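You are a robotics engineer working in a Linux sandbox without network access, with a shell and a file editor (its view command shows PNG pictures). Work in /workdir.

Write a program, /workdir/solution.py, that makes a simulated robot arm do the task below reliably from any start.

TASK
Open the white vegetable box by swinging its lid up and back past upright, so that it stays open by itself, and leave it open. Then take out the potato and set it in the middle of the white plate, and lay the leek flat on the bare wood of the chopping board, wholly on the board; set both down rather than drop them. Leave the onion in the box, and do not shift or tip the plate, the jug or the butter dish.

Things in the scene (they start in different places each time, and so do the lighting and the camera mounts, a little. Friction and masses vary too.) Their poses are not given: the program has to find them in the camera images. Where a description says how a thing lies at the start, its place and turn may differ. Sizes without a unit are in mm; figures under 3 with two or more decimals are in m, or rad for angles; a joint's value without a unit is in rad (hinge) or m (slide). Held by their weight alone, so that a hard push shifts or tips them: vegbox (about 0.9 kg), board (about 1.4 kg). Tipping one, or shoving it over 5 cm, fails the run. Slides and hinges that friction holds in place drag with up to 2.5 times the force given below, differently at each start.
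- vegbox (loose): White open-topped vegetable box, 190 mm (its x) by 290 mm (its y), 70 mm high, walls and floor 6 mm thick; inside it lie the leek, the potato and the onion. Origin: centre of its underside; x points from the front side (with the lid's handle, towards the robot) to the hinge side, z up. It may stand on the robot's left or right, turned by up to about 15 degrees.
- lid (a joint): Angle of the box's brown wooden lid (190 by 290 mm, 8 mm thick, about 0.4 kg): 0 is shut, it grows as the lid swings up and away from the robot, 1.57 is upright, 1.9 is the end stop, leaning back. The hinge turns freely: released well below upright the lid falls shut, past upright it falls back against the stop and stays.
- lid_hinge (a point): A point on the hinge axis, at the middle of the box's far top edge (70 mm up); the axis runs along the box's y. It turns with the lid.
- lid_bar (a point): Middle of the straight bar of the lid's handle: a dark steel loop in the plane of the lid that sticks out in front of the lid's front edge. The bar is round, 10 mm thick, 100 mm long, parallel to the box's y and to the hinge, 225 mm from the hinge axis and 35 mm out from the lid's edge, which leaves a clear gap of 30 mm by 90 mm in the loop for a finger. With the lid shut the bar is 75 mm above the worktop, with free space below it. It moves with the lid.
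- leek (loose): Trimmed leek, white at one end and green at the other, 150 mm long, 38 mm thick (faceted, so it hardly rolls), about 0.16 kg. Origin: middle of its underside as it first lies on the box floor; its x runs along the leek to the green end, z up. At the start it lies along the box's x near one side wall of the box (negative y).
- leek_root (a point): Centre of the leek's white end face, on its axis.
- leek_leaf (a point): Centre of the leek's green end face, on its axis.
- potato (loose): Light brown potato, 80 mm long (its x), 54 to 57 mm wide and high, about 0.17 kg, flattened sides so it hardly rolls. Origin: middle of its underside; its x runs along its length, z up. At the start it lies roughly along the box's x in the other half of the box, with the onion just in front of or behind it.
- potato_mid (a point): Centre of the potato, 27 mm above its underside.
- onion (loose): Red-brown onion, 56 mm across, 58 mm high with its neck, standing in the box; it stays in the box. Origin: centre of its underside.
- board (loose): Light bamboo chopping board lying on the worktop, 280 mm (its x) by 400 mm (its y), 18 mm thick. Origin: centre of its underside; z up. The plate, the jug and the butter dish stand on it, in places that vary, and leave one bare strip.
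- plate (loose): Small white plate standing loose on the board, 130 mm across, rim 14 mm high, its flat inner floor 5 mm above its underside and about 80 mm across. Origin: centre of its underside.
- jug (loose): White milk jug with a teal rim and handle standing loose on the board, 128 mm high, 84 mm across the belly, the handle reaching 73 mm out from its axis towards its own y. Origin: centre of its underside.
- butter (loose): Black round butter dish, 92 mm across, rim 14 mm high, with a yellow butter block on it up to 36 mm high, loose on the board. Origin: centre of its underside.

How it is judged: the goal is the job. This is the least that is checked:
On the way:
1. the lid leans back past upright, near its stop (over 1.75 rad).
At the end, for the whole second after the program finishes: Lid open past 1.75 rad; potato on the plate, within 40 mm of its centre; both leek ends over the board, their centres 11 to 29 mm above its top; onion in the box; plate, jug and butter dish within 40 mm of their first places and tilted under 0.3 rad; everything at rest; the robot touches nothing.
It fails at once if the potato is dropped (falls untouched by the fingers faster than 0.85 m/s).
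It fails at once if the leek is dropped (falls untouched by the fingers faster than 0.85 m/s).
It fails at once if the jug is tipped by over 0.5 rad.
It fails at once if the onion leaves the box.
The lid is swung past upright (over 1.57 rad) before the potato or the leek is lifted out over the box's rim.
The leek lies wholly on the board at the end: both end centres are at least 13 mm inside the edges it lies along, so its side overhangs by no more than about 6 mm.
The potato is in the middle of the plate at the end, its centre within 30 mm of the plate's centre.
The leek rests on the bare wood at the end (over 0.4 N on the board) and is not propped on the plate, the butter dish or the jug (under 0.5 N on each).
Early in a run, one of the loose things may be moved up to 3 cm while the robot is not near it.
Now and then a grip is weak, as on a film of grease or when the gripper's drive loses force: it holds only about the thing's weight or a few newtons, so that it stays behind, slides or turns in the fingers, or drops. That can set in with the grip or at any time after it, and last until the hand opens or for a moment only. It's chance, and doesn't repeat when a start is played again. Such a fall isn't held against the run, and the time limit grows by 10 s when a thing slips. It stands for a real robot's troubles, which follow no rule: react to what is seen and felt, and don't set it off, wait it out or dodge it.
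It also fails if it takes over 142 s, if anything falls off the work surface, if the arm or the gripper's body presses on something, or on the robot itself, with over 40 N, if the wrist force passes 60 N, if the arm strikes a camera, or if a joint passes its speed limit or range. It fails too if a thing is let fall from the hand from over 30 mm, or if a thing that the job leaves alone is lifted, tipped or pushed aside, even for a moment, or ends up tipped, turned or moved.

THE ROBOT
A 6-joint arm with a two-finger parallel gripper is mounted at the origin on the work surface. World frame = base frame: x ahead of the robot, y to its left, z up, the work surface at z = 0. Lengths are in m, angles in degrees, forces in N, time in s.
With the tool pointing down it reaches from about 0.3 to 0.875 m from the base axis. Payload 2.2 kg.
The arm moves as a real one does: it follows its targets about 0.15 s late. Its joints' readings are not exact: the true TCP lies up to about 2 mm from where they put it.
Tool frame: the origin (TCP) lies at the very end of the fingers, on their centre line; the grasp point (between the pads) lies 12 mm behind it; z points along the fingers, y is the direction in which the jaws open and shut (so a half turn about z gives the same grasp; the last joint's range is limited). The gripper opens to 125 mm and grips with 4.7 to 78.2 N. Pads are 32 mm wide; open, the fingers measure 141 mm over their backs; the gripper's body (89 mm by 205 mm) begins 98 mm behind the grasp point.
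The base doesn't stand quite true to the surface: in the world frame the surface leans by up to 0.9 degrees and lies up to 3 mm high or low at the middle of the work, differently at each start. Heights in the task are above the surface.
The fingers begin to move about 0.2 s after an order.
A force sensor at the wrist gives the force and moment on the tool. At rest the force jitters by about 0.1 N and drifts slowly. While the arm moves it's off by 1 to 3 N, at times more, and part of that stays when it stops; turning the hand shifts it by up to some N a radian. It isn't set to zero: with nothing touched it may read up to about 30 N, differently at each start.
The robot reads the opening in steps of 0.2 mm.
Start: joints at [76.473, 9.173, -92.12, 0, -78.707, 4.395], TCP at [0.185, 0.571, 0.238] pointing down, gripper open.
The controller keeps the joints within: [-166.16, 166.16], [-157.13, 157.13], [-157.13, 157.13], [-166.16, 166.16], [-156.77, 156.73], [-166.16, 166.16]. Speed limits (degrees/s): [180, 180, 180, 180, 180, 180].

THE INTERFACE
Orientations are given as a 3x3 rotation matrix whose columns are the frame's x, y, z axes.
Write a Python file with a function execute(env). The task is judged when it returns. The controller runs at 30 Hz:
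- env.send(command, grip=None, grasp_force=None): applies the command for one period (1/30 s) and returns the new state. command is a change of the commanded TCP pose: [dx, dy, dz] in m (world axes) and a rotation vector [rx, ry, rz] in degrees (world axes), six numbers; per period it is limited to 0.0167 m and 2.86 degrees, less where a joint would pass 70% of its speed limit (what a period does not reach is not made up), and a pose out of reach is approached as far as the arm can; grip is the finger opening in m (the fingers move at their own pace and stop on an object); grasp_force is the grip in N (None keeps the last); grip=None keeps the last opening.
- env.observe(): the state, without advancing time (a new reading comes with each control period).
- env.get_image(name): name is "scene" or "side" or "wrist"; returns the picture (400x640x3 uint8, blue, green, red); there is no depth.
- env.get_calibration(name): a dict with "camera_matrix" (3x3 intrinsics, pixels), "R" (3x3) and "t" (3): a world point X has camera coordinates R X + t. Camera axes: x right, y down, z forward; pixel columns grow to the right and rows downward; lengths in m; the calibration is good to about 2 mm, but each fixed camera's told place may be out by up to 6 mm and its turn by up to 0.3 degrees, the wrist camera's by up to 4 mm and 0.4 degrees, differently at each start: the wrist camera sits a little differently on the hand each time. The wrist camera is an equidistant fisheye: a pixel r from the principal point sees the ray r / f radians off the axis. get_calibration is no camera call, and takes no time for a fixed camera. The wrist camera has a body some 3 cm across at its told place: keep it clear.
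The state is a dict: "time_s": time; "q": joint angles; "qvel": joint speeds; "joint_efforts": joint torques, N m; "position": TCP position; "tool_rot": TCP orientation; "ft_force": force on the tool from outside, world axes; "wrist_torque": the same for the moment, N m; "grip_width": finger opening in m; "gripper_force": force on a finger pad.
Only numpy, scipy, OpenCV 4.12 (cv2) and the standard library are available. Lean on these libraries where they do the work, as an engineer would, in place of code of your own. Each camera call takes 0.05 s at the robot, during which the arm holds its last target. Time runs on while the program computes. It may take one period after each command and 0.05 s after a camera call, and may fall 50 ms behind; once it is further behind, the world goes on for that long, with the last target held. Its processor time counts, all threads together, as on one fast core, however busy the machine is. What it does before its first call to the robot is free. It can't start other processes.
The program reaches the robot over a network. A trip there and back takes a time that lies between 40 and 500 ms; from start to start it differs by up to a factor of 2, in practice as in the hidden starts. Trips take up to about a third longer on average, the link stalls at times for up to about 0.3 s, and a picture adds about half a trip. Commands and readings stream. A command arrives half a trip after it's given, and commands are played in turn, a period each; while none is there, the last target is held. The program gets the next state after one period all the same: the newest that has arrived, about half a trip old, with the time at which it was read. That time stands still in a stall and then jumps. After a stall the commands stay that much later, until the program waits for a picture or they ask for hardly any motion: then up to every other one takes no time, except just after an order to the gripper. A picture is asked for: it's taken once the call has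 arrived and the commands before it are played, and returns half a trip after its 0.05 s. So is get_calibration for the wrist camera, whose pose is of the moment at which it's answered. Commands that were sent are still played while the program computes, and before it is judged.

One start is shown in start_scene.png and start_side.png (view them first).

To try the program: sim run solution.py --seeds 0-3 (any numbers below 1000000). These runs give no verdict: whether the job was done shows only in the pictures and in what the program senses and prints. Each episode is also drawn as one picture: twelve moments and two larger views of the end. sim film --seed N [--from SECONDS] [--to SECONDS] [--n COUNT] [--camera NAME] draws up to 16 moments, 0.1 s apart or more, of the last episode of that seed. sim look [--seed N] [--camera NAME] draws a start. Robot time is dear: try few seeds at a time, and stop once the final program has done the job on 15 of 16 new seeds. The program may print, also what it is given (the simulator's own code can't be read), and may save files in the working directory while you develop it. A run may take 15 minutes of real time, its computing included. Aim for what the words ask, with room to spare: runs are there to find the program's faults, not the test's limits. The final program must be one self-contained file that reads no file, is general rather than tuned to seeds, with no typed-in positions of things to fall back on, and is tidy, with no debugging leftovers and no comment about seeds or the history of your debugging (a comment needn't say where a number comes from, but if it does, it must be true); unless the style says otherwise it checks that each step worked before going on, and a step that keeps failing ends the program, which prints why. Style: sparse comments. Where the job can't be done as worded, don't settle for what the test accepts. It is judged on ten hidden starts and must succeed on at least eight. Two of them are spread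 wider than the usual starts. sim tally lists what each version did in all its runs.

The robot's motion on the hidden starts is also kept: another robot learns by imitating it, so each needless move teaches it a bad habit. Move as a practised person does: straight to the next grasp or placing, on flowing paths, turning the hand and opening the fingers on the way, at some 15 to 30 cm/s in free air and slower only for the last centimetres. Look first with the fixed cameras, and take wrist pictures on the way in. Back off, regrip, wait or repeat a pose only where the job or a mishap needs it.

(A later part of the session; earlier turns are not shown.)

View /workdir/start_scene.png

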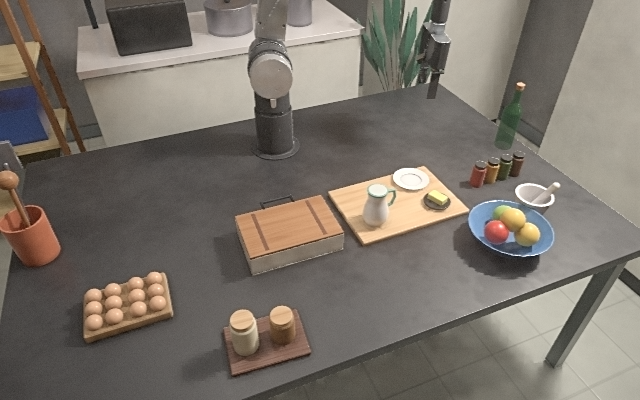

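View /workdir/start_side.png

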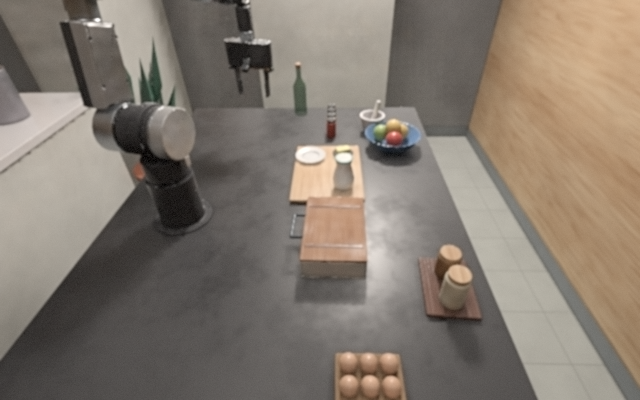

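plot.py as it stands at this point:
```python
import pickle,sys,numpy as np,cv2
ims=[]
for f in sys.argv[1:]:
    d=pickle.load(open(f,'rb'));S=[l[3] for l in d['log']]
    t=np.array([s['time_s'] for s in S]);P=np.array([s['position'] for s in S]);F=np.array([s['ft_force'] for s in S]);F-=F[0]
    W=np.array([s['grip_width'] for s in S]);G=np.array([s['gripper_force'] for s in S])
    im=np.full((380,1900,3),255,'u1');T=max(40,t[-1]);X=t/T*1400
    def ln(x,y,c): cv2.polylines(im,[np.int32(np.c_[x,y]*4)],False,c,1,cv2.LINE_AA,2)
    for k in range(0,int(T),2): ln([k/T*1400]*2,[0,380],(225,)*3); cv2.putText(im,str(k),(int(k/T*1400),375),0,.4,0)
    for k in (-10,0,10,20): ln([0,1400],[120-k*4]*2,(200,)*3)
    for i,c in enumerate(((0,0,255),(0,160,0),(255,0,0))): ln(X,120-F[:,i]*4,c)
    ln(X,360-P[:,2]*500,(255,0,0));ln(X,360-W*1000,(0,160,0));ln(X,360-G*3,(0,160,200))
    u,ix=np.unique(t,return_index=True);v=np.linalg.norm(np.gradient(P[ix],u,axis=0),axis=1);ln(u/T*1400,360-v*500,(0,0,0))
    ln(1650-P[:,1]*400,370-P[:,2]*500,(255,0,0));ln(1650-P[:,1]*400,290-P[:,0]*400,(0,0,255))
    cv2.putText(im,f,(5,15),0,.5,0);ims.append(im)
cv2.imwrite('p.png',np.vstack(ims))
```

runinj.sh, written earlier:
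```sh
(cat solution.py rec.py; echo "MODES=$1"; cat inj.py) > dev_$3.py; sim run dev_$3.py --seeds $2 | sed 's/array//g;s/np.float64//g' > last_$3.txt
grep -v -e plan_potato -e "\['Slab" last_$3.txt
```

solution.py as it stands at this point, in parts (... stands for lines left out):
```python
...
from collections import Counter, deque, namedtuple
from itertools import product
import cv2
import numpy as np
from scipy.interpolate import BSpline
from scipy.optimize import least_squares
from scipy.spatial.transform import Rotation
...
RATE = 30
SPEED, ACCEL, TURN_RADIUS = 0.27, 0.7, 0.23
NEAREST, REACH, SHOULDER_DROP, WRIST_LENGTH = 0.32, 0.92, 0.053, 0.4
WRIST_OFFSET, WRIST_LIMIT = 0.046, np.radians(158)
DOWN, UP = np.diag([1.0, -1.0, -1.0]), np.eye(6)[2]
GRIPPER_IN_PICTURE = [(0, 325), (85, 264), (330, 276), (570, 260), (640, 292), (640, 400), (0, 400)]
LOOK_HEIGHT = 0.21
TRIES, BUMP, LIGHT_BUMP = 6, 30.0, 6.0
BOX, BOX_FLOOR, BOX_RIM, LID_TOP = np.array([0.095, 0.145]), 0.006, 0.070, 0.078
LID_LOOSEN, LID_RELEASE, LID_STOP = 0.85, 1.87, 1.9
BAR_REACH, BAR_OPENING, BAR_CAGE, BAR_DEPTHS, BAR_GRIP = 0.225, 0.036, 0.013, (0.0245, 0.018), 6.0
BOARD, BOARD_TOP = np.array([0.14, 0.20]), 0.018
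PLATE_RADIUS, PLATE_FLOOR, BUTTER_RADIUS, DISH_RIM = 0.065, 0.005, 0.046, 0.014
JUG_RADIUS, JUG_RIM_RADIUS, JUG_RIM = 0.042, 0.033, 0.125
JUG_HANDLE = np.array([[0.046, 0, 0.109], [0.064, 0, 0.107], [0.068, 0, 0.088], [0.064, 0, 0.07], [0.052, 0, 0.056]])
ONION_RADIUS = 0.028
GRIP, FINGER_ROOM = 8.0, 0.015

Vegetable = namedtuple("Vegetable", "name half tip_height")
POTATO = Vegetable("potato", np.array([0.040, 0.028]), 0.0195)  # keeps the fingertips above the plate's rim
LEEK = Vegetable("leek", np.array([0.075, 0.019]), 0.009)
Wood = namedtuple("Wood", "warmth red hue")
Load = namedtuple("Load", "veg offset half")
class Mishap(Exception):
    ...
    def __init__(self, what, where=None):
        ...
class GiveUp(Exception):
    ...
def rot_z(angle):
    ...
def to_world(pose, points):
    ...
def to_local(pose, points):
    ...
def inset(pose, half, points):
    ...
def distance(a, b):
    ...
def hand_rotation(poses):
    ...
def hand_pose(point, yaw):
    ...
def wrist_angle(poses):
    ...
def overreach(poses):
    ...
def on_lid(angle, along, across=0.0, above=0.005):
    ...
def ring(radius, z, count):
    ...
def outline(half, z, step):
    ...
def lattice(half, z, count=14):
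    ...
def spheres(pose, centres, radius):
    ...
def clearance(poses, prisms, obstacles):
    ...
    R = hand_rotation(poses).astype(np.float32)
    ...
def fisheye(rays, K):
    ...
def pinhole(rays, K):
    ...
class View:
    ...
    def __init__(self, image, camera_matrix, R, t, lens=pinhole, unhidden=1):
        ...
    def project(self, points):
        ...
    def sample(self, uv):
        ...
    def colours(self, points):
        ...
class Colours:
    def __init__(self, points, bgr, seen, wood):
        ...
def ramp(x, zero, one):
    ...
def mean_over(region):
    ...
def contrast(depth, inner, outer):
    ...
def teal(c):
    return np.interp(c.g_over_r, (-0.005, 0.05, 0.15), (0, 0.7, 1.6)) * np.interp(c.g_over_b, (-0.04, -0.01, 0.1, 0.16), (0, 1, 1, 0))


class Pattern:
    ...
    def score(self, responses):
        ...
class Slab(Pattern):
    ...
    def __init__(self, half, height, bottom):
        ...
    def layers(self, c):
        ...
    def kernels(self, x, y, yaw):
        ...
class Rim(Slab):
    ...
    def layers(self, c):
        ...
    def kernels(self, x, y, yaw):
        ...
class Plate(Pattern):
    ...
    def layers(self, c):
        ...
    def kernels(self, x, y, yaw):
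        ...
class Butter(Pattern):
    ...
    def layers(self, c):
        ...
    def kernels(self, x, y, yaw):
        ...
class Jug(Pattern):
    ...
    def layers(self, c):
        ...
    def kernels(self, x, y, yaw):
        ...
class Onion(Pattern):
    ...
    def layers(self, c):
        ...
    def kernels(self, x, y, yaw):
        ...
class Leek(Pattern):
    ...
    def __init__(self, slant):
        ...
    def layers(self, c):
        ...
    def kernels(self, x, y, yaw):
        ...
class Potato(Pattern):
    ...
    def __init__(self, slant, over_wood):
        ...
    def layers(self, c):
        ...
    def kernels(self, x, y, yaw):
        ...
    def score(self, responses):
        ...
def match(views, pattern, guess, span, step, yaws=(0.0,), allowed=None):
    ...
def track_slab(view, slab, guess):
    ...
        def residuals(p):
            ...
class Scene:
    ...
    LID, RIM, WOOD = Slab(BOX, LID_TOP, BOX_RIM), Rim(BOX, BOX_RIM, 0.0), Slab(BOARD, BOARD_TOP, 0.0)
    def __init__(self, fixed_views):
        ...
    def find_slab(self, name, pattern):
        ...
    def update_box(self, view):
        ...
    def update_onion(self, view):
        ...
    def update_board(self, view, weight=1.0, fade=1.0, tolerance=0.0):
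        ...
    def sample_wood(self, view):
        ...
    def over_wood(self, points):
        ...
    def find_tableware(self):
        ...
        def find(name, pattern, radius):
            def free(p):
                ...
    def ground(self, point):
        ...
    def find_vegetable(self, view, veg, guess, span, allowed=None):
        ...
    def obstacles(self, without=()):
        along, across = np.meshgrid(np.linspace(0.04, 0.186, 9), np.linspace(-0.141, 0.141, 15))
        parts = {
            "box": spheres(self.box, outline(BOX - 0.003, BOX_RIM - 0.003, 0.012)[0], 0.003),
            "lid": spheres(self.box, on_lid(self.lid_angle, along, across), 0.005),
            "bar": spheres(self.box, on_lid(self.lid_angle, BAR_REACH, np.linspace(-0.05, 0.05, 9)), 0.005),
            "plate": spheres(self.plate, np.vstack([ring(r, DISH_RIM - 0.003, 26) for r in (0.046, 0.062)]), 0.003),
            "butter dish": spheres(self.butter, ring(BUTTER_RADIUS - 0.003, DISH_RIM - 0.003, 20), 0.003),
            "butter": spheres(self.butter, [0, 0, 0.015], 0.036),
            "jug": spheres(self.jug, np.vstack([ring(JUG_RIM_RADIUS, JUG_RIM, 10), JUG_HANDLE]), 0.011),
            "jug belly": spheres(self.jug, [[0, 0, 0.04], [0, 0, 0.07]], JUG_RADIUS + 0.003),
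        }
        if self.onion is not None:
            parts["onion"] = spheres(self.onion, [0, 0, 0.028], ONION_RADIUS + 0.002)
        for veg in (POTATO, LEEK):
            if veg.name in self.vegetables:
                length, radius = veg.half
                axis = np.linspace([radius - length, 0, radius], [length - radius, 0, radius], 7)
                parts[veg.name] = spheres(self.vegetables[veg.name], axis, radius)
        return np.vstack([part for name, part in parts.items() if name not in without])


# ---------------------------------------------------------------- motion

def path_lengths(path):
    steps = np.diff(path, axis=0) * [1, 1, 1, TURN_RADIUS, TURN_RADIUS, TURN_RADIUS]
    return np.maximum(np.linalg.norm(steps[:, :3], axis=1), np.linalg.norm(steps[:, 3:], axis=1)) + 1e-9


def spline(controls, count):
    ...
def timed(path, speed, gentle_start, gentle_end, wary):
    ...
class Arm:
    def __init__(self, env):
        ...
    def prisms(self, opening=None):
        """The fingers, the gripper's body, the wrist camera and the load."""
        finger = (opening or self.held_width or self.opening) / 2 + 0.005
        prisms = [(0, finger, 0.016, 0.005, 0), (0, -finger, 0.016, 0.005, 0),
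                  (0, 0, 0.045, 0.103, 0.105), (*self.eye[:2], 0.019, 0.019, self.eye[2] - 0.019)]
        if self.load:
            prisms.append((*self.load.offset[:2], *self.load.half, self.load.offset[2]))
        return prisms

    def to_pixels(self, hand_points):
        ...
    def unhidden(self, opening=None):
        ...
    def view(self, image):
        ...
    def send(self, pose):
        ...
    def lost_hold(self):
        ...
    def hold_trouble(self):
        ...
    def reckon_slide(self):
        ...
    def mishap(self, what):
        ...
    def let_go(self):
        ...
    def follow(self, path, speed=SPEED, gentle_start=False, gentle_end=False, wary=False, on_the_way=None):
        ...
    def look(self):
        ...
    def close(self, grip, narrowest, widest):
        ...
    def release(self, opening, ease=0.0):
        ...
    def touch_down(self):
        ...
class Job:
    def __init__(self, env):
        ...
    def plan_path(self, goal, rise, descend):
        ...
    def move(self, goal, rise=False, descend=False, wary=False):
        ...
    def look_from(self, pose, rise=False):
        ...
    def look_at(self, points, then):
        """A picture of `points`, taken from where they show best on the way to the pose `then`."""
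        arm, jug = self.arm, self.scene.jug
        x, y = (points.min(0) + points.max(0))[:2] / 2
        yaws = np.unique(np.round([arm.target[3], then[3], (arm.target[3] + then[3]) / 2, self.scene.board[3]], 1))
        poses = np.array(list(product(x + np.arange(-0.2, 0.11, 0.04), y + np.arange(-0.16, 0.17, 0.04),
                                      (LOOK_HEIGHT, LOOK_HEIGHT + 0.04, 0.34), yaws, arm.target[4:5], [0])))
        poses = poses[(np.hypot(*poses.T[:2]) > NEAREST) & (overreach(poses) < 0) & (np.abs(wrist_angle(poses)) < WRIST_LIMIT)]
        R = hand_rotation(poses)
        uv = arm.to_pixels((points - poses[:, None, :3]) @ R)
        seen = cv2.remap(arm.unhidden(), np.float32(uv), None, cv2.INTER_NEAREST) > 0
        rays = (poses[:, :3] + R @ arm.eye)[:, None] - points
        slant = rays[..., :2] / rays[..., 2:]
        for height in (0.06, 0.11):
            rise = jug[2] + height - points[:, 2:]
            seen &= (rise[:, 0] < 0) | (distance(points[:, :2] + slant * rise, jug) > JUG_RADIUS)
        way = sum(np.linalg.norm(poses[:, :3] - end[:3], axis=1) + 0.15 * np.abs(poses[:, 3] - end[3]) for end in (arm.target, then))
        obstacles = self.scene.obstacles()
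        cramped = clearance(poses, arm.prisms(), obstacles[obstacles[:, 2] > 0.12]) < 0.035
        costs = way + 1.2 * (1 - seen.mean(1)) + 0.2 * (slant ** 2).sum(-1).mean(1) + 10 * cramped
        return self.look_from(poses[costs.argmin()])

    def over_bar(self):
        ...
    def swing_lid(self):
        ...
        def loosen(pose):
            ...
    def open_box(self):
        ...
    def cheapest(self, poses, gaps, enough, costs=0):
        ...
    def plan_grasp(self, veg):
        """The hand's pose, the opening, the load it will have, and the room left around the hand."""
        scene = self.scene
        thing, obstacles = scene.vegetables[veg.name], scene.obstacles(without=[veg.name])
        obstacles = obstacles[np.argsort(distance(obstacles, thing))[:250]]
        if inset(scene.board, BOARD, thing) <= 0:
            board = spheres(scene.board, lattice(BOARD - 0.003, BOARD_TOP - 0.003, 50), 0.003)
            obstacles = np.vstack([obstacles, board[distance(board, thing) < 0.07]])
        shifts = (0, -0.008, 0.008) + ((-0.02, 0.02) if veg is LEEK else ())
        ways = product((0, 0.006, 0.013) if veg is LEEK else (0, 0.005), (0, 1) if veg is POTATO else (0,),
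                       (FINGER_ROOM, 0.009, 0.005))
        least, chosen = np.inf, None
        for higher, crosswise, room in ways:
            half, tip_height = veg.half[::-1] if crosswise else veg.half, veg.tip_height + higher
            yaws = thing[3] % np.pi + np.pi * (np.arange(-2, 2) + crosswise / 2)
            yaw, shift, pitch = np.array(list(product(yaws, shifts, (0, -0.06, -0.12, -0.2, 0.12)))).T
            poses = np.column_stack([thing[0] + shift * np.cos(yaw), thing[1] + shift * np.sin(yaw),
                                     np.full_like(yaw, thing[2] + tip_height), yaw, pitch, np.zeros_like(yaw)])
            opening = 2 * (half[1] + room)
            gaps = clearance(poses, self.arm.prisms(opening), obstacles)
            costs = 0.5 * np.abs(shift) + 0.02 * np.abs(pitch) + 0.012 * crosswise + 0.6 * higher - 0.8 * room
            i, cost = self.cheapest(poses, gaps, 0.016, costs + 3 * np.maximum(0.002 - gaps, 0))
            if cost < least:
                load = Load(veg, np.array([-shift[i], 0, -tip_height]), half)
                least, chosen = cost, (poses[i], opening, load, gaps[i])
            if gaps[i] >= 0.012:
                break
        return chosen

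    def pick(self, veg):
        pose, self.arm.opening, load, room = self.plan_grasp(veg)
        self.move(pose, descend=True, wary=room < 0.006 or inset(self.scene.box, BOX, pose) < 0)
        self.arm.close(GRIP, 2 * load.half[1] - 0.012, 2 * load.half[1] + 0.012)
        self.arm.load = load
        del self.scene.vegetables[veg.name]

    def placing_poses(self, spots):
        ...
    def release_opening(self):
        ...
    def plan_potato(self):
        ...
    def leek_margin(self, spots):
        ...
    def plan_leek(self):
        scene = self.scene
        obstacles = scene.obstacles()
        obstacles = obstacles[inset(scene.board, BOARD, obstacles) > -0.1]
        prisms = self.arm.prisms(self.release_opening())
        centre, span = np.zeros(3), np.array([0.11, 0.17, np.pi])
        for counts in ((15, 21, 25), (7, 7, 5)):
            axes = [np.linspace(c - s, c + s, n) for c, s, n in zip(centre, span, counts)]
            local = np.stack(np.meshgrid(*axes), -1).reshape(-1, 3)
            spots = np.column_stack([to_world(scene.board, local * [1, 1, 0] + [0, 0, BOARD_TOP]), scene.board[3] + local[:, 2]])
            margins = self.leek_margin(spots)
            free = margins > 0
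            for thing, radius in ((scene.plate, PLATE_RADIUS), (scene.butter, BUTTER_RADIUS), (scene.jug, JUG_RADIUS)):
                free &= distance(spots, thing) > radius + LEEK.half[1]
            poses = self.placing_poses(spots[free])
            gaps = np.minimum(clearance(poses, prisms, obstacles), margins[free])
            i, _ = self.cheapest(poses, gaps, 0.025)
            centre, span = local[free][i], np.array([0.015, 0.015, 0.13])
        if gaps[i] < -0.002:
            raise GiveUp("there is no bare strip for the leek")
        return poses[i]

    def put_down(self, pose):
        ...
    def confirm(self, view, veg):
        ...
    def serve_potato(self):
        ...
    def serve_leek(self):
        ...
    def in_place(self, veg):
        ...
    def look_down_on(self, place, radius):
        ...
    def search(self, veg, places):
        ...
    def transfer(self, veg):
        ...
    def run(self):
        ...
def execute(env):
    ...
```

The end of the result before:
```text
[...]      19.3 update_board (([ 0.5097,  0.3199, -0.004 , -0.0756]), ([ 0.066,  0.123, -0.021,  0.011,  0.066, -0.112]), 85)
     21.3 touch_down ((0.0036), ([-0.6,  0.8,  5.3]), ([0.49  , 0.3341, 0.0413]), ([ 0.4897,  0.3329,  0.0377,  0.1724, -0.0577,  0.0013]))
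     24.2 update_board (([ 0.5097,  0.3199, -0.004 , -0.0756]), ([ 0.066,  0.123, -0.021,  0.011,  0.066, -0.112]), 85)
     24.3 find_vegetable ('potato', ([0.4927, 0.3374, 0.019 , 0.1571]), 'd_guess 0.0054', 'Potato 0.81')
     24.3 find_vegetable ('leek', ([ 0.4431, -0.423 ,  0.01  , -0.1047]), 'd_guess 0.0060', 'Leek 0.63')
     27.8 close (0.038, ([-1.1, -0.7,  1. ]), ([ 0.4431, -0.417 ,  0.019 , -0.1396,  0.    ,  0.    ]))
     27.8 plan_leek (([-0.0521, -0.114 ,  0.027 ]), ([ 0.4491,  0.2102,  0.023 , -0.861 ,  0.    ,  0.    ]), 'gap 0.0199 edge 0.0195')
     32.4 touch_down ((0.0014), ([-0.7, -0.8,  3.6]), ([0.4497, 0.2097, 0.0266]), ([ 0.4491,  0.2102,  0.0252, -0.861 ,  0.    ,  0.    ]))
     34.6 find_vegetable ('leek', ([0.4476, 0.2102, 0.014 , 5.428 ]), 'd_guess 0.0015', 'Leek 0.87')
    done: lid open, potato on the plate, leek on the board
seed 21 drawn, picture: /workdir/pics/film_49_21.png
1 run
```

```bash
cd /workdir && sim tally | tail -6; python3 plot.py runs/r216321_684.pkl runs/r216392_1757.pkl
```

View /workdir/pics/film_48_20.png

View /workdir/p.png

```text
version 14, dev.py: 4 runs, on seeds 3,14-16; peak wrist force 13 N, highest fall 0 mm, largest shift of a thing to be left alone 1 mm
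version 15, dev.py: 2 runs, on seeds 17-18; peak wrist force 15 N, highest fall 0 mm, largest shift of a thing to be left alone 1 mm
version 16, dev_a.py: 1 runs, on seeds 19; peak wrist force 17 N, highest fall 67 mm, largest shift of a thing to be left alone 0 mm
version 17, dev_a.py: 1 runs, on seeds 20; peak wrist force 15 N, highest fall 92 mm, largest shift of a thing to be left alone 1 mm
version 18, dev_c.py: 1 runs, on seeds 21; peak wrist force 11 N, highest fall 0 mm, largest shift of a thing to be left alone 1 mm
The program as it stands hasn't run.
```

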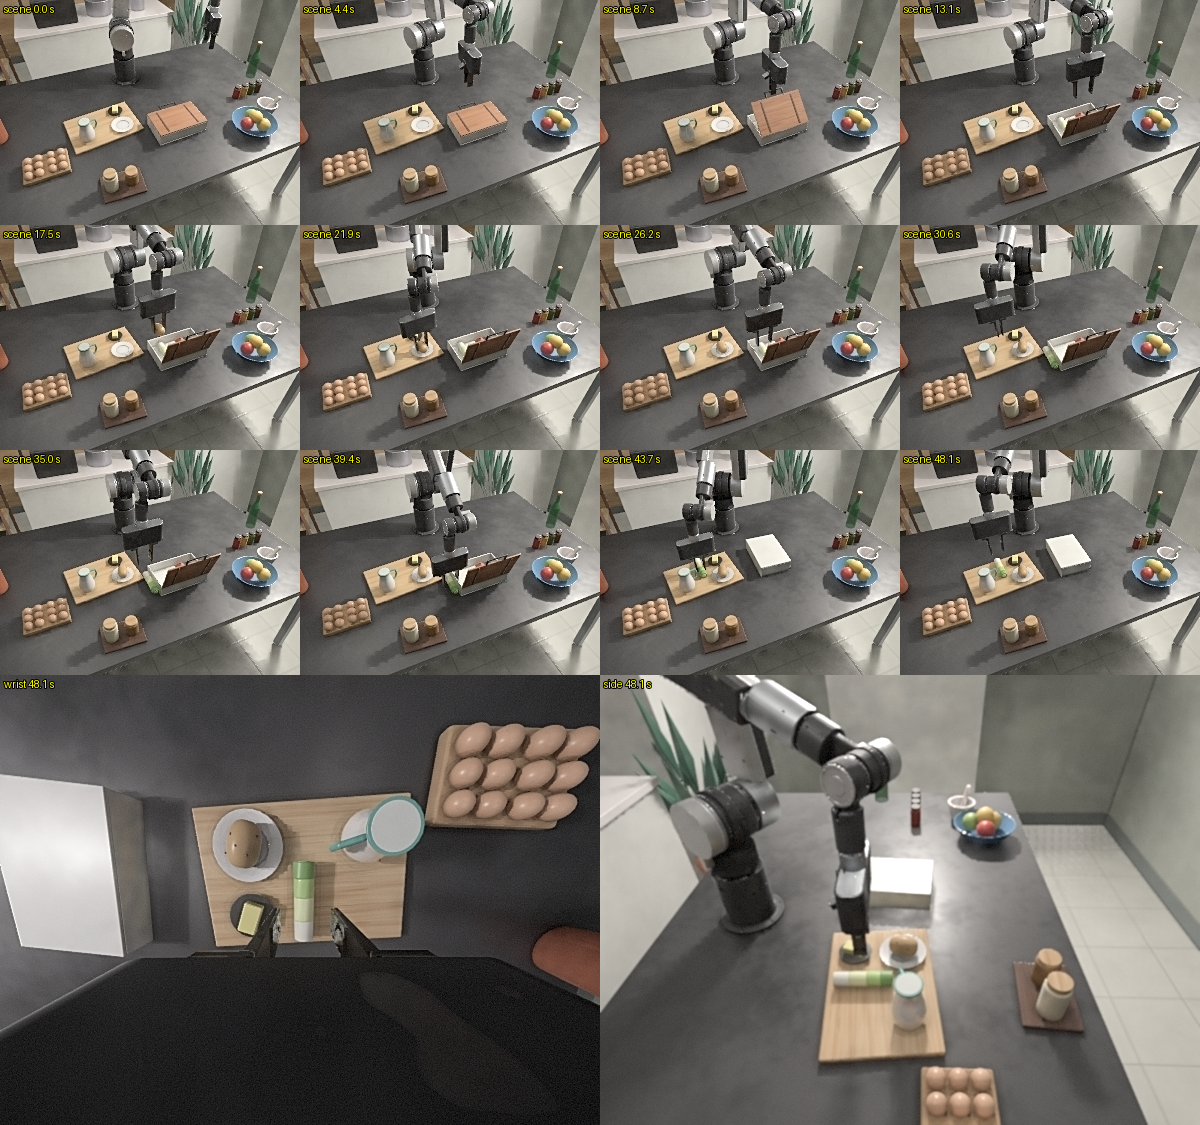

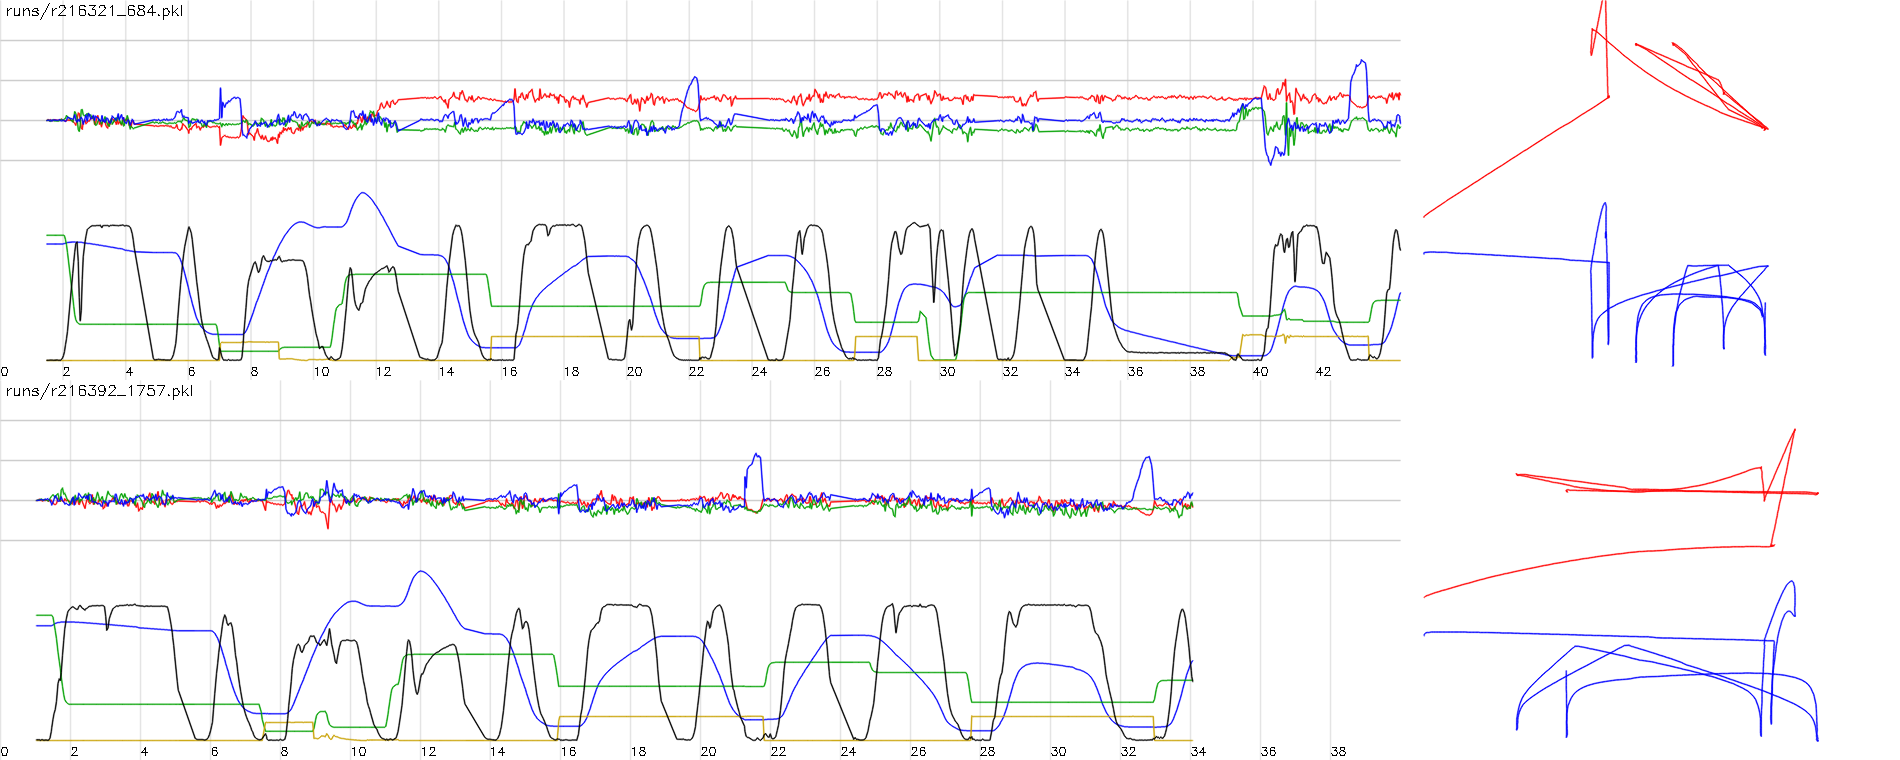

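```bash
cd /workdir && cat > e2.py <<'EOF'
from ed import *
rep('''            gaps = clearance(poses, self.arm.prisms(opening), obstacles)
''','''            between_jaws = (0, 0, PAD, opening / 2, 0)
            gaps = clearance(poses, [*self.arm.prisms(opening), between_jaws], obstacles)
''')
rep('''[(0, finger, 0.016, 0.005, 0), (0, -finger, 0.016, 0.005, 0),''','''[(0, finger, PAD, 0.005, 0), (0, -finger, PAD, 0.005, 0),''')
rep('''GRIP, FINGER_ROOM = 8.0, 0.015''','''GRIP, PAD, FINGER_ROOM, ROLL = 8.0, 0.016, 0.015, 0.034''')
between('''    def pick(self, veg):''','''        self.arm.load = load''','''    def roll_free(self, veg):
        """Roll a vegetable away from what it lies against, with the shut fingertips pressed on its top."""
        arm, thing = self.arm, self.scene.vegetables[veg.name]
        obstacles = self.scene.obstacles(without=[veg.name])
        here = hand_pose(thing, thing[3])
        rolled = np.array([hand_pose(to_world(thing, [0, side * ROLL / 2, 0]), thing[3]) for side in (-1, 1)])
        stroke = 2 * (rolled[clearance(rolled, [(0, 0, *veg.half, 0)], obstacles).argmax()] - here)
        arm.opening = 0.001
        yaws = thing[3] % np.pi + np.pi / 2 * np.arange(-4, 4)
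        poses = np.array([hand_pose(thing, yaw) for yaw in yaws]) + UP * (2 * veg.half[1] + 0.004)
        gaps = clearance(poses, arm.prisms(), obstacles)
        i, _ = self.cheapest(poses, gaps, 0.016)
        if gaps[i] < 0:
            raise GiveUp(f"the {veg.name} lies where the hand cannot get at it")
        self.move(poses[i], descend=True, wary=True)
        arm.touch_down()
        arm.follow(spline([arm.target, arm.target + stroke], 20), speed=0.04)

    def pick(self, veg):
        pose, self.arm.opening, load, room = self.plan_grasp(veg)
        if room < -0.001:
            self.roll_free(veg)
            raise self.arm.mishap("it lay too tight to grasp and was rolled aside")
        self.move(pose, descend=True, wary=room < 0.006 or inset(self.scene.box, BOX, pose) < 0)
        self.arm.close(GRIP, 2 * load.half[1] - 0.012, 2 * load.half[1] + 0.005)
''')
save()
EOF
cat ed.py; python3 e2.py; grep -n -A12 "def pick" solution.py; cat dry.py
```

```text
s=open('solution.py').read()
def rep(a,b):
    global s
    assert s.count(a)==1,(a,s.count(a)); s=s.replace(a,b)
def between(a,b,new):
    global s
    i=s.index(a); j=s.index(b,i); s=s[:i]+new+s[j:]
def save(): open('solution.py','w').write(s)
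865:    def pick(self, veg):
866-        pose, self.arm.opening, load, room = self.plan_grasp(veg)
867-        if room < -0.001:
868-            self.roll_free(veg)
869-            raise self.arm.mishap("it lay too tight to grasp and was rolled aside")
870-        self.move(pose, descend=True, wary=room < 0.006 or inset(self.scene.box, BOX, pose) < 0)
871-        self.arm.close(GRIP, 2 * load.half[1] - 0.012, 2 * load.half[1] + 0.005)
872-        self.arm.load = load
873-        del self.scene.vegetables[veg.name]
874-
875-    def placing_poses(self, spots):
876-        """Hand poses that put the load down at each of the given poses."""
877-        poses = np.column_stack([spots, np.tile(self.arm.target[4:], (len(spots), 1))])
import solution as S, numpy as np, pickle, glob, time, traceback
from solution import *
np.set_printoptions(precision=3,suppress=True,linewidth=200)
d=pickle.load(open(sorted(glob.glob('runs/r2159*'))[0],'rb')); cal=[x for x in d['cals'] if x[0]=='wrist'][0]
class E:
    def get_calibration(s,n): return cal[1]
    def observe(s): return cal[2]
LAY=[[-.067,.118,-.031,-.08,.066,.111],[-.087,.136,.004,-.013,.063,.122],[.067,-.101,-.052,-.008,.07,.112],[.066,.105,-.061,.086,.069,-.118],[-.073,.113,.069,.104,.062,-.104],[.07,-.103,.066,.113,-.069,.118],[.063,.102,-.042,.025,.067,-.111],[.063,.116,.067,-.045,-.065,.105],[.05,.142,.055,-.002,-.074,.132],[.071,-.112,-.058,.036,.064,.109],[.071,-.103,.061,.07,-.069,.109],[.063,-.106,-.079,.084,.065,.108]]
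def trial(k):
    r=np.random.default_rng(k); U=r.uniform
    sc=Scene.__new__(Scene); side=r.choice([-1,1])
    while True:
        sc.box=np.array([U(.4,.66),side*U(.1,.4),0,U(-.4,.4)]); sc.board=np.array([U(.4,.68),-side*U(.1,.38),0,U(-.15,.15)])
        if inset(sc.board,BOARD,to_world(sc.box,outline(BOX,0,.02)[0])).max()<-.02: break
    L=np.reshape(LAY[r.integers(len(LAY))],(3,2))+U(-.006,.006,(3,2))
    sc.jug,sc.plate,sc.butter=[np.r_[to_world(sc.board,[*l,.018]),sc.board[3]+1.57+U(-.3,.3)] for l in L]
    sc.lid_angle=0.;sc.onion=None;sc.vegetables={};sc.views=[]
    f=r.choice([-1,1]); T={'potato':np.r_[to_world(sc.box,[f*U(.035,.048),U(.045,.075),.006]),sc.box[3]+U(-.25,.25)],'leek':np.r_[to_world(sc.box,[U(-.01,.01),U(-.09,-.065),.006]),sc.box[3]+U(-.07,.07)]}
    on=np.r_[to_world(sc.box,[-f*.042,U(.04,.07),.006]),0]
    sc.update_box=lambda v:True; sc.update_board=lambda *a,**k:None; sc.update_onion=lambda v:setattr(sc,'onion',on)
    sc.find_vegetable=lambda v,veg,g,*a: sc.vegetables.get(veg.name,T[veg.name])
    j=Job.__new__(Job); j.scene=sc; a=j.arm=Arm(E()); st=dict(gap=1,q6=0,rmin=1,over=-1,t=0,step=0,turn=0,g=[])
    def follow(path,speed=SPEED,gentle_start=False,gentle_end=False,groping=False,on_the_way=None):
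        P=timed(path,speed,gentle_start,gentle_end,groping); st['t']+=len(P)/30
        assert np.abs(P[0]-a.target).max()<1e-3 and np.abs(P[-1]-path[-1]).max()<1e-6
        W=P.copy(); W[:,:3]+=.4*(hand_rotation(P)[:,:,2]-[0,0,1])
        st['q6']=max(st['q6'],np.degrees(np.abs(wrist_angle(P)).max())); st['rmin']=min(st['rmin'],np.hypot(*W.T[:2]).min()); st['over']=max(st['over'],overreach(W).max())
        st['step']=max(st['step'],np.linalg.norm(np.diff(P[:,:3],axis=0),axis=1).max()); st['turn']=max(st['turn'],np.degrees(np.linalg.norm(np.diff(P[:,3:],axis=0),axis=1).max()))
        if not on_the_way: st['g'].append(round(1000*clearance(P,a.prisms(),sc.obstacles(['plate'] if a.load and a.load.veg is POTATO else [])).min()))
        if groping: st['grope']=1
        a.target=P[-1].copy()
    a.follow=follow; a.look=lambda:None; a.touch_down=lambda:0; a.send=lambda p:None
    a.close=lambda g,lo,hi:setattr(a,'held_width',(lo+hi)/2)
    try: j.run()
    except Exception as e: st['err']=repr(e)
    return sc,st
bad=0;A=[]
for k in range(200):
    sc,st=trial(k); A.append([st[x] for x in('q6','rmin','over','t','step','turn')])
    if 'err' in st or st['q6']>160 or st['over']>.005 or st['rmin']<.26 or min(st['g'])<-1 or 'grope' in st: print(k,sc.box,sc.board,{k:np.round(v,3) if k not in('err',) else v for k,v in st.items() if k not in('gap','step','turn')})
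print(np.min(A,0),np.max(A,0))
```

```bash
cd /workdir && cat > e3.py <<'EOF'
from ed import *
between('''        scene = self.scene
        thing, obstacles = scene.vegetables[veg.name], scene.obstacles(without=[veg.name])''','''        shifts = (0''','''        thing, obstacles = self.scene.vegetables[veg.name], self.scene.obstacles_around(veg)
''')
rep('''        obstacles = self.scene.obstacles(without=[veg.name])
        here''','''        obstacles = self.scene.obstacles_around(veg)
        here''')
rep('''        return np.vstack([part for name, part in parts.items() if name not in without])
''','''        return np.vstack([part for name, part in parts.items() if name not in without])

    def obstacles_around(self, veg):
        thing, obstacles = self.vegetables[veg.name], self.obstacles(without=[veg.name])
        obstacles = obstacles[np.argsort(distance(obstacles, thing))[:250]]
        if inset(self.board, BOARD, thing) > 0:
            return obstacles
        board = spheres(self.board, lattice(BOARD - 0.003, BOARD_TOP - 0.003, 50), 0.003)
        return np.vstack([obstacles, board[distance(board, thing) < 0.07]])
''')
rep("self.move(poses[i], descend=True, wary=True)","self.move(poses[i], descend=True)")
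rep('''    return np.interp(c.g_over_r, (-0.005, 0.05, 0.15), (0, 0.7, 1.6)) * np.interp(c.g_over_b, (-0.04, -0.01, 0.1, 0.16), (0, 1, 1, 0))''',
'''    return (np.interp(c.g_over_r, (-0.005, 0.05, 0.15), (0, 0.7, 1.6))
            * np.interp(c.g_over_b, (-0.04, -0.01, 0.1, 0.16), (0, 1, 1, 0)))''')
rep('''        poses = poses[(np.hypot(*poses.T[:2]) > NEAREST) & (overreach(poses) < 0) & (np.abs(wrist_angle(poses)) < WRIST_LIMIT)]
''','''        poses = poses[(np.hypot(*poses.T[:2]) > NEAREST) & (overreach(poses) < 0)
                      & (np.abs(wrist_angle(poses)) < WRIST_LIMIT)]
''')
rep('''        way = sum(np.linalg.norm(poses[:, :3] - end[:3], axis=1) + 0.15 * np.abs(poses[:, 3] - end[3]) for end in (arm.target, then))
''','''        way = sum(np.linalg.norm(poses[:, :3] - end[:3], axis=1) + 0.15 * np.abs(poses[:, 3] - end[3])
                  for end in (arm.target, then))
''')
rep('''            spots = np.column_stack([to_world(scene.board, local * [1, 1, 0] + [0, 0, BOARD_TOP]), scene.board[3] + local[:, 2]])
''','''            places = to_world(scene.board, local * [1, 1, 0] + [0, 0, BOARD_TOP])
            spots = np.column_stack([places, scene.board[3] + local[:, 2]])
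''')
save()
EOF
python3 e3.py
sed -i 's/groping/wary/g; s/j=Job.__new__(Job);/j=Job.__new__(Job); j.felt_height=0;/; s/(lo+hi)\/2/lo+.012/' dry.py
sed -i "s/    a.follow=follow;/    _pg=j.plan_grasp\n    def pg(v):\n        r=_pg(v); ROOM.append((v.name,r[3])); return r\n    j.plan_grasp=pg\n    a.follow=follow;/; s/^def trial/ROOM=[]\ndef trial/" dry.py
echo "for n in ('potato','leek'): print(n,np.percentile([r for k,r in ROOM if k==n],[0,5,50]))" >> dry.py
python3 dry.py | cut -c1-220 | tail -22
```

```bash
cd /workdir && sh runinj.sh "[('leek','board')]" 20 a
```

```text
12 [0.43  0.369 0.    0.287] [ 0.401 -0.252  0.    -0.118] {'q6': np.float64(67.55), 'rmin': np.float64(0.329), 'over': np.float64(-0.109), 't': np.float64(22.5), 'g': array([130,   6,  32,  15,  -3,  34,  11,  15,  11, 
15 [0.49  0.237 0.    0.381] [ 0.619 -0.336  0.     0.017] {'q6': np.float64(83.211), 'rmin': np.float64(0.415), 'over': np.float64(-0.12), 't': np.float64(23.7), 'g': array([130,   6,  32,  15,  -2,  28,  11,  15,  10, 
37 [ 0.417 -0.155  0.    -0.313] [ 0.638  0.296  0.    -0.077] {'q6': np.float64(87.476), 'rmin': np.float64(0.277), 'over': np.float64(-0.144), 't': np.float64(23.333), 'g': array([130,   6,  32,  14,  -4,  27,   9,   5
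39 [ 0.54   0.141  0.    -0.155] [ 0.562 -0.322  0.    -0.105] {'q6': np.float64(75.346), 'rmin': np.float64(0.438), 'over': np.float64(-0.116), 't': np.float64(21.9), 'g': array([130,   6,  32,  15,  -3,  25,  11,  10, 
43 [ 0.469  0.226  0.    -0.039] [ 0.667 -0.35   0.    -0.066] {'q6': np.float64(64.749), 'rmin': np.float64(0.41), 'over': np.float64(-0.092), 't': np.float64(24.2), 'g': array([130,   6,  32,   9,  -3,  36,  10,  15,  
44 [0.467 0.222 0.    0.375] [ 0.445 -0.34   0.    -0.101] {'q6': np.float64(83.198), 'rmin': np.float64(0.314), 'over': np.float64(-0.144), 't': np.float64(24.7), 'g': array([130,   6,  32,  15,  -2,  27,  10,  15,   7,
61 [ 0.601 -0.301  0.     0.167] [0.521 0.379 0.    0.149] {'q6': np.float64(129.337), 'rmin': np.float64(0.35), 'over': np.float64(-0.028), 't': np.float64(27.2), 'g': array([130,   6,  32,  15,  -2,  34,  11,  15,   5,
83 [ 0.412  0.289  0.    -0.154] [ 0.496 -0.169  0.     0.116] {'q6': np.float64(54.143), 'rmin': np.float64(0.317), 'over': np.float64(-0.185), 't': np.float64(21.133), 'g': array([130,   6,  32,  15,  -2,  38,   9,   9
106 [ 0.411  0.137  0.    -0.029] [ 0.67  -0.139  0.    -0.052] {'q6': np.float64(86.019), 'rmin': np.float64(0.314), 'over': np.float64(-0.213), 't': np.float64(22.667), 'g': array([130,   6,  32,  15,   7,  -7,  -6,  1
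139 [ 0.46  -0.361  0.     0.207] [ 0.422  0.135  0.    -0.11 ] {'q6': np.float64(146.085), 'rmin': np.float64(0.306), 'over': np.float64(-0.126), 't': np.float64(26.033), 'g': array([128,   6,  32,  15,  -3,  34,   9,  
147 [ 0.603 -0.29   0.     0.04 ] [ 0.617  0.179  0.    -0.12 ] {'q6': np.float64(119.509), 'rmin': np.float64(0.355), 'over': np.float64(-0.022), 't': np.float64(25.233), 'g': array([130,   6,  32,  15,  -3,  41,   9,  
151 [0.494 0.313 0.    0.152] [ 0.532 -0.234  0.    -0.148] {'q6': np.float64(67.934), 'rmin': np.float64(0.468), 'over': np.float64(-0.093), 't': np.float64(21.7), 'g': array([130,   6,  32,  14,  -2,  31,  11,   9,   9
159 [ 0.55   0.208  0.    -0.168] [ 0.677 -0.207  0.     0.15 ] {'q6': np.float64(62.589), 'rmin': np.float64(0.477), 'over': np.float64(-0.096), 't': np.float64(20.733), 'g': array([130,   6,  32,  15,  -2,  45,  10,  1
161 [0.463 0.238 0.    0.031] [ 0.667 -0.285  0.     0.128] {'q6': np.float64(66.737), 'rmin': np.float64(0.407), 'over': np.float64(-0.15), 't': np.float64(22.033), 'g': array([130,   6,  32,  14,  -2,  48,  11,  15,  1
168 [ 0.41  -0.345  0.     0.245] [ 0.569  0.197  0.    -0.122] {'q6': np.float64(151.456), 'rmin': np.float64(0.287), 'over': np.float64(-0.174), 't': np.float64(25.9), 'g': array([130,   6,  32,   9,  -2,  32,  11,  15
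171 [ 0.597  0.263  0.    -0.183] [ 0.63  -0.254  0.    -0.032] {'q6': np.float64(59.224), 'rmin': np.float64(0.525), 'over': np.float64(-0.043), 't': np.float64(23.833), 'g': array([130,   6,  32,  10,  -4,  32,  10,  1
[52.4    0.273 -0.243 20.333  0.009  2.242] [151.516   0.576   0.002  27.467   0.009   2.242]
potato [0.009 0.012 0.018]
leek [0.011 0.012 0.016]
```

```text
seed 20: ran (55.1 s, 0.49 s of it while the program computed)
  peaks (forces smoothed over 0.04 s; joint_speed as a share of its limit): {'wrist_N': 13.44, 'joint_speed': 0.4}
  printed:
    FILE /workdir/runs/r216593_2805.pkl
    INJECT ('leek', 'board')
      4.9 update_box (([0.613 , 0.1083, 0.0011, 0.0194]), 0.0, 'Slab 0.57')
      7.1 close (0.0091, ([-2.2, -0.2,  1.8]), ([0.4831, 0.1058, 0.0516, 1.5902, 0.    , 0.    ]))
     13.3 update_box (([0.614 , 0.1091, 0.0007, 0.0173]), 1.9, 'Rim 0.54')
     13.3 find_vegetable ('potato', ([0.6545, 0.1451, 0.0067, 0.0698]), 'd_guess 0.0542', 'Potato 0.82')
     13.3 find_vegetable ('leek', ([0.6155, 0.0356, 0.0067, 0.    ]), 'd_guess 0.0735', 'Leek 0.83')
     15.7 close (0.0542, ([-1.5, -1.3,  1.7]), ([ 0.6545,  0.1451,  0.0262,  0.0698, -0.06  ,  0.    ]))
     19.3 update_board (([ 0.4404, -0.2881,  0.0008,  0.1002]), ([ 0.064, -0.112,  0.063,  0.099, -0.07 ,  0.107]), 110)
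     21.8 touch_down ((0.0019), ([1.6, 0.3, 4.4]), ([ 0.4938, -0.1837,  0.0435]), ([ 0.4934, -0.1831,  0.0417,  0.1015, -0.0585, -0.0006]))
     24.3 update_board (([ 0.4404, -0.2881,  0.0008,  0.1002]), ([ 0.064, -0.112,  0.063,  0.099, -0.07 ,  0.107]), 110)
     24.4 find_vegetable ('potato', ([ 0.4919, -0.1846,  0.0238,  0.1222]), 'd_guess 0.0021', 'Potato 0.79')
     24.5 find_vegetable ('leek', ([0.6185, 0.0371, 0.0067, 0.    ]), 'd_guess 0.0034', 'Leek 0.83')
     27.4 close (0.038, ([-1.2, -0.3,  1.2]), ([0.6155, 0.0356, 0.0157, 0.    , 0.    , 0.    ]))
     27.4 plan_leek (([-0.0371,  0.005 ,  0.027 ]), ([ 0.403 , -0.2869,  0.0278,  0.0352,  0.    ,  0.    ]), 'gap 0.0183 edge 0.0268')
     28.6 INJECTED at [ 0.5374 -0.0829  0.1493]
    leek: it slipped out of the fingers
     31.8 find_vegetable ('leek', ([ 0.6202, -0.0544,  0.0007, -0.0349]), 'd_guess 0.1665', 'Leek 0.61')
     33.8 find_vegetable ('leek', ([ 0.6142, -0.0544,  0.0007, -0.0349]), 'd_guess 0.0060', 'Leek 0.66')
     33.9 update_box (([ 0.6148,  0.1118, -0.0009,  0.0169]), 1.9, 'Rim 0.43')
     33.9 find_vegetable ('potato', None, 'd_guess -1.0000', 'Potato 0.01')
     33.9 find_vegetable ('leek', ([ 0.6142, -0.0544, -0.    , -0.0349]), 'd_guess 0.0000', 'Leek 0.65')
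     36.3 touch_down ((0.0018), ([-1.9,  0.9,  2.6]), ([ 0.6144, -0.054 ,  0.0416]), ([ 0.6142, -0.0544,  0.0398, -0.0349,  0.    ,  0.    ]))
    leek: it lay too tight to grasp and was rolled aside
     39.5 find_vegetable ('leek', ([ 0.6202, -0.081 , -0.    ,  5.9341]), 'd_guess 0.0229', 'Leek 0.63')
     39.5 update_box (([ 0.6151,  0.1172, -0.0016, -0.0078]), 1.9, 'Rim 0.44')
     39.5 find_vegetable ('potato', ([ 0.4919, -0.1846,  0.0238,  2.9845]), 'd_guess 0.0000', 'Potato 0.82')
     39.6 find_vegetable ('leek', ([ 0.6202, -0.081 , -0.0004,  5.9341]), 'd_guess 0.0000', 'Leek 0.63')
     45.3 close (0.04, ([ 0.9,  2.1, -1.2]), ([ 0.6202, -0.081 ,  0.0086, -0.3491,  0.    ,  0.    ]))
     45.3 plan_leek (([-0.0471, -0.    ,  0.027 ]), ([ 0.3935, -0.2928,  0.0278, -0.3584,  0.    ,  0.    ]), 'gap 0.0191 edge 0.0172')
     50.1 touch_down ((0.0022), ([0.1, 0.2, 2.3]), ([ 0.3937, -0.293 ,  0.0269]), ([ 0.3935, -0.2928,  0.0247, -0.3584,  0.    ,  0.    ]))
     52.4 find_vegetable ('leek', ([ 0.3875, -0.2898,  0.0188,  5.9167]), 'd_guess 0.0067', 'Leek 0.85')
    done: lid open, potato on the plate, leek on the board
seed 20 drawn, picture: /workdir/pics/film_50_20.png
1 run
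```

View /workdir/pics/film_50_20.png

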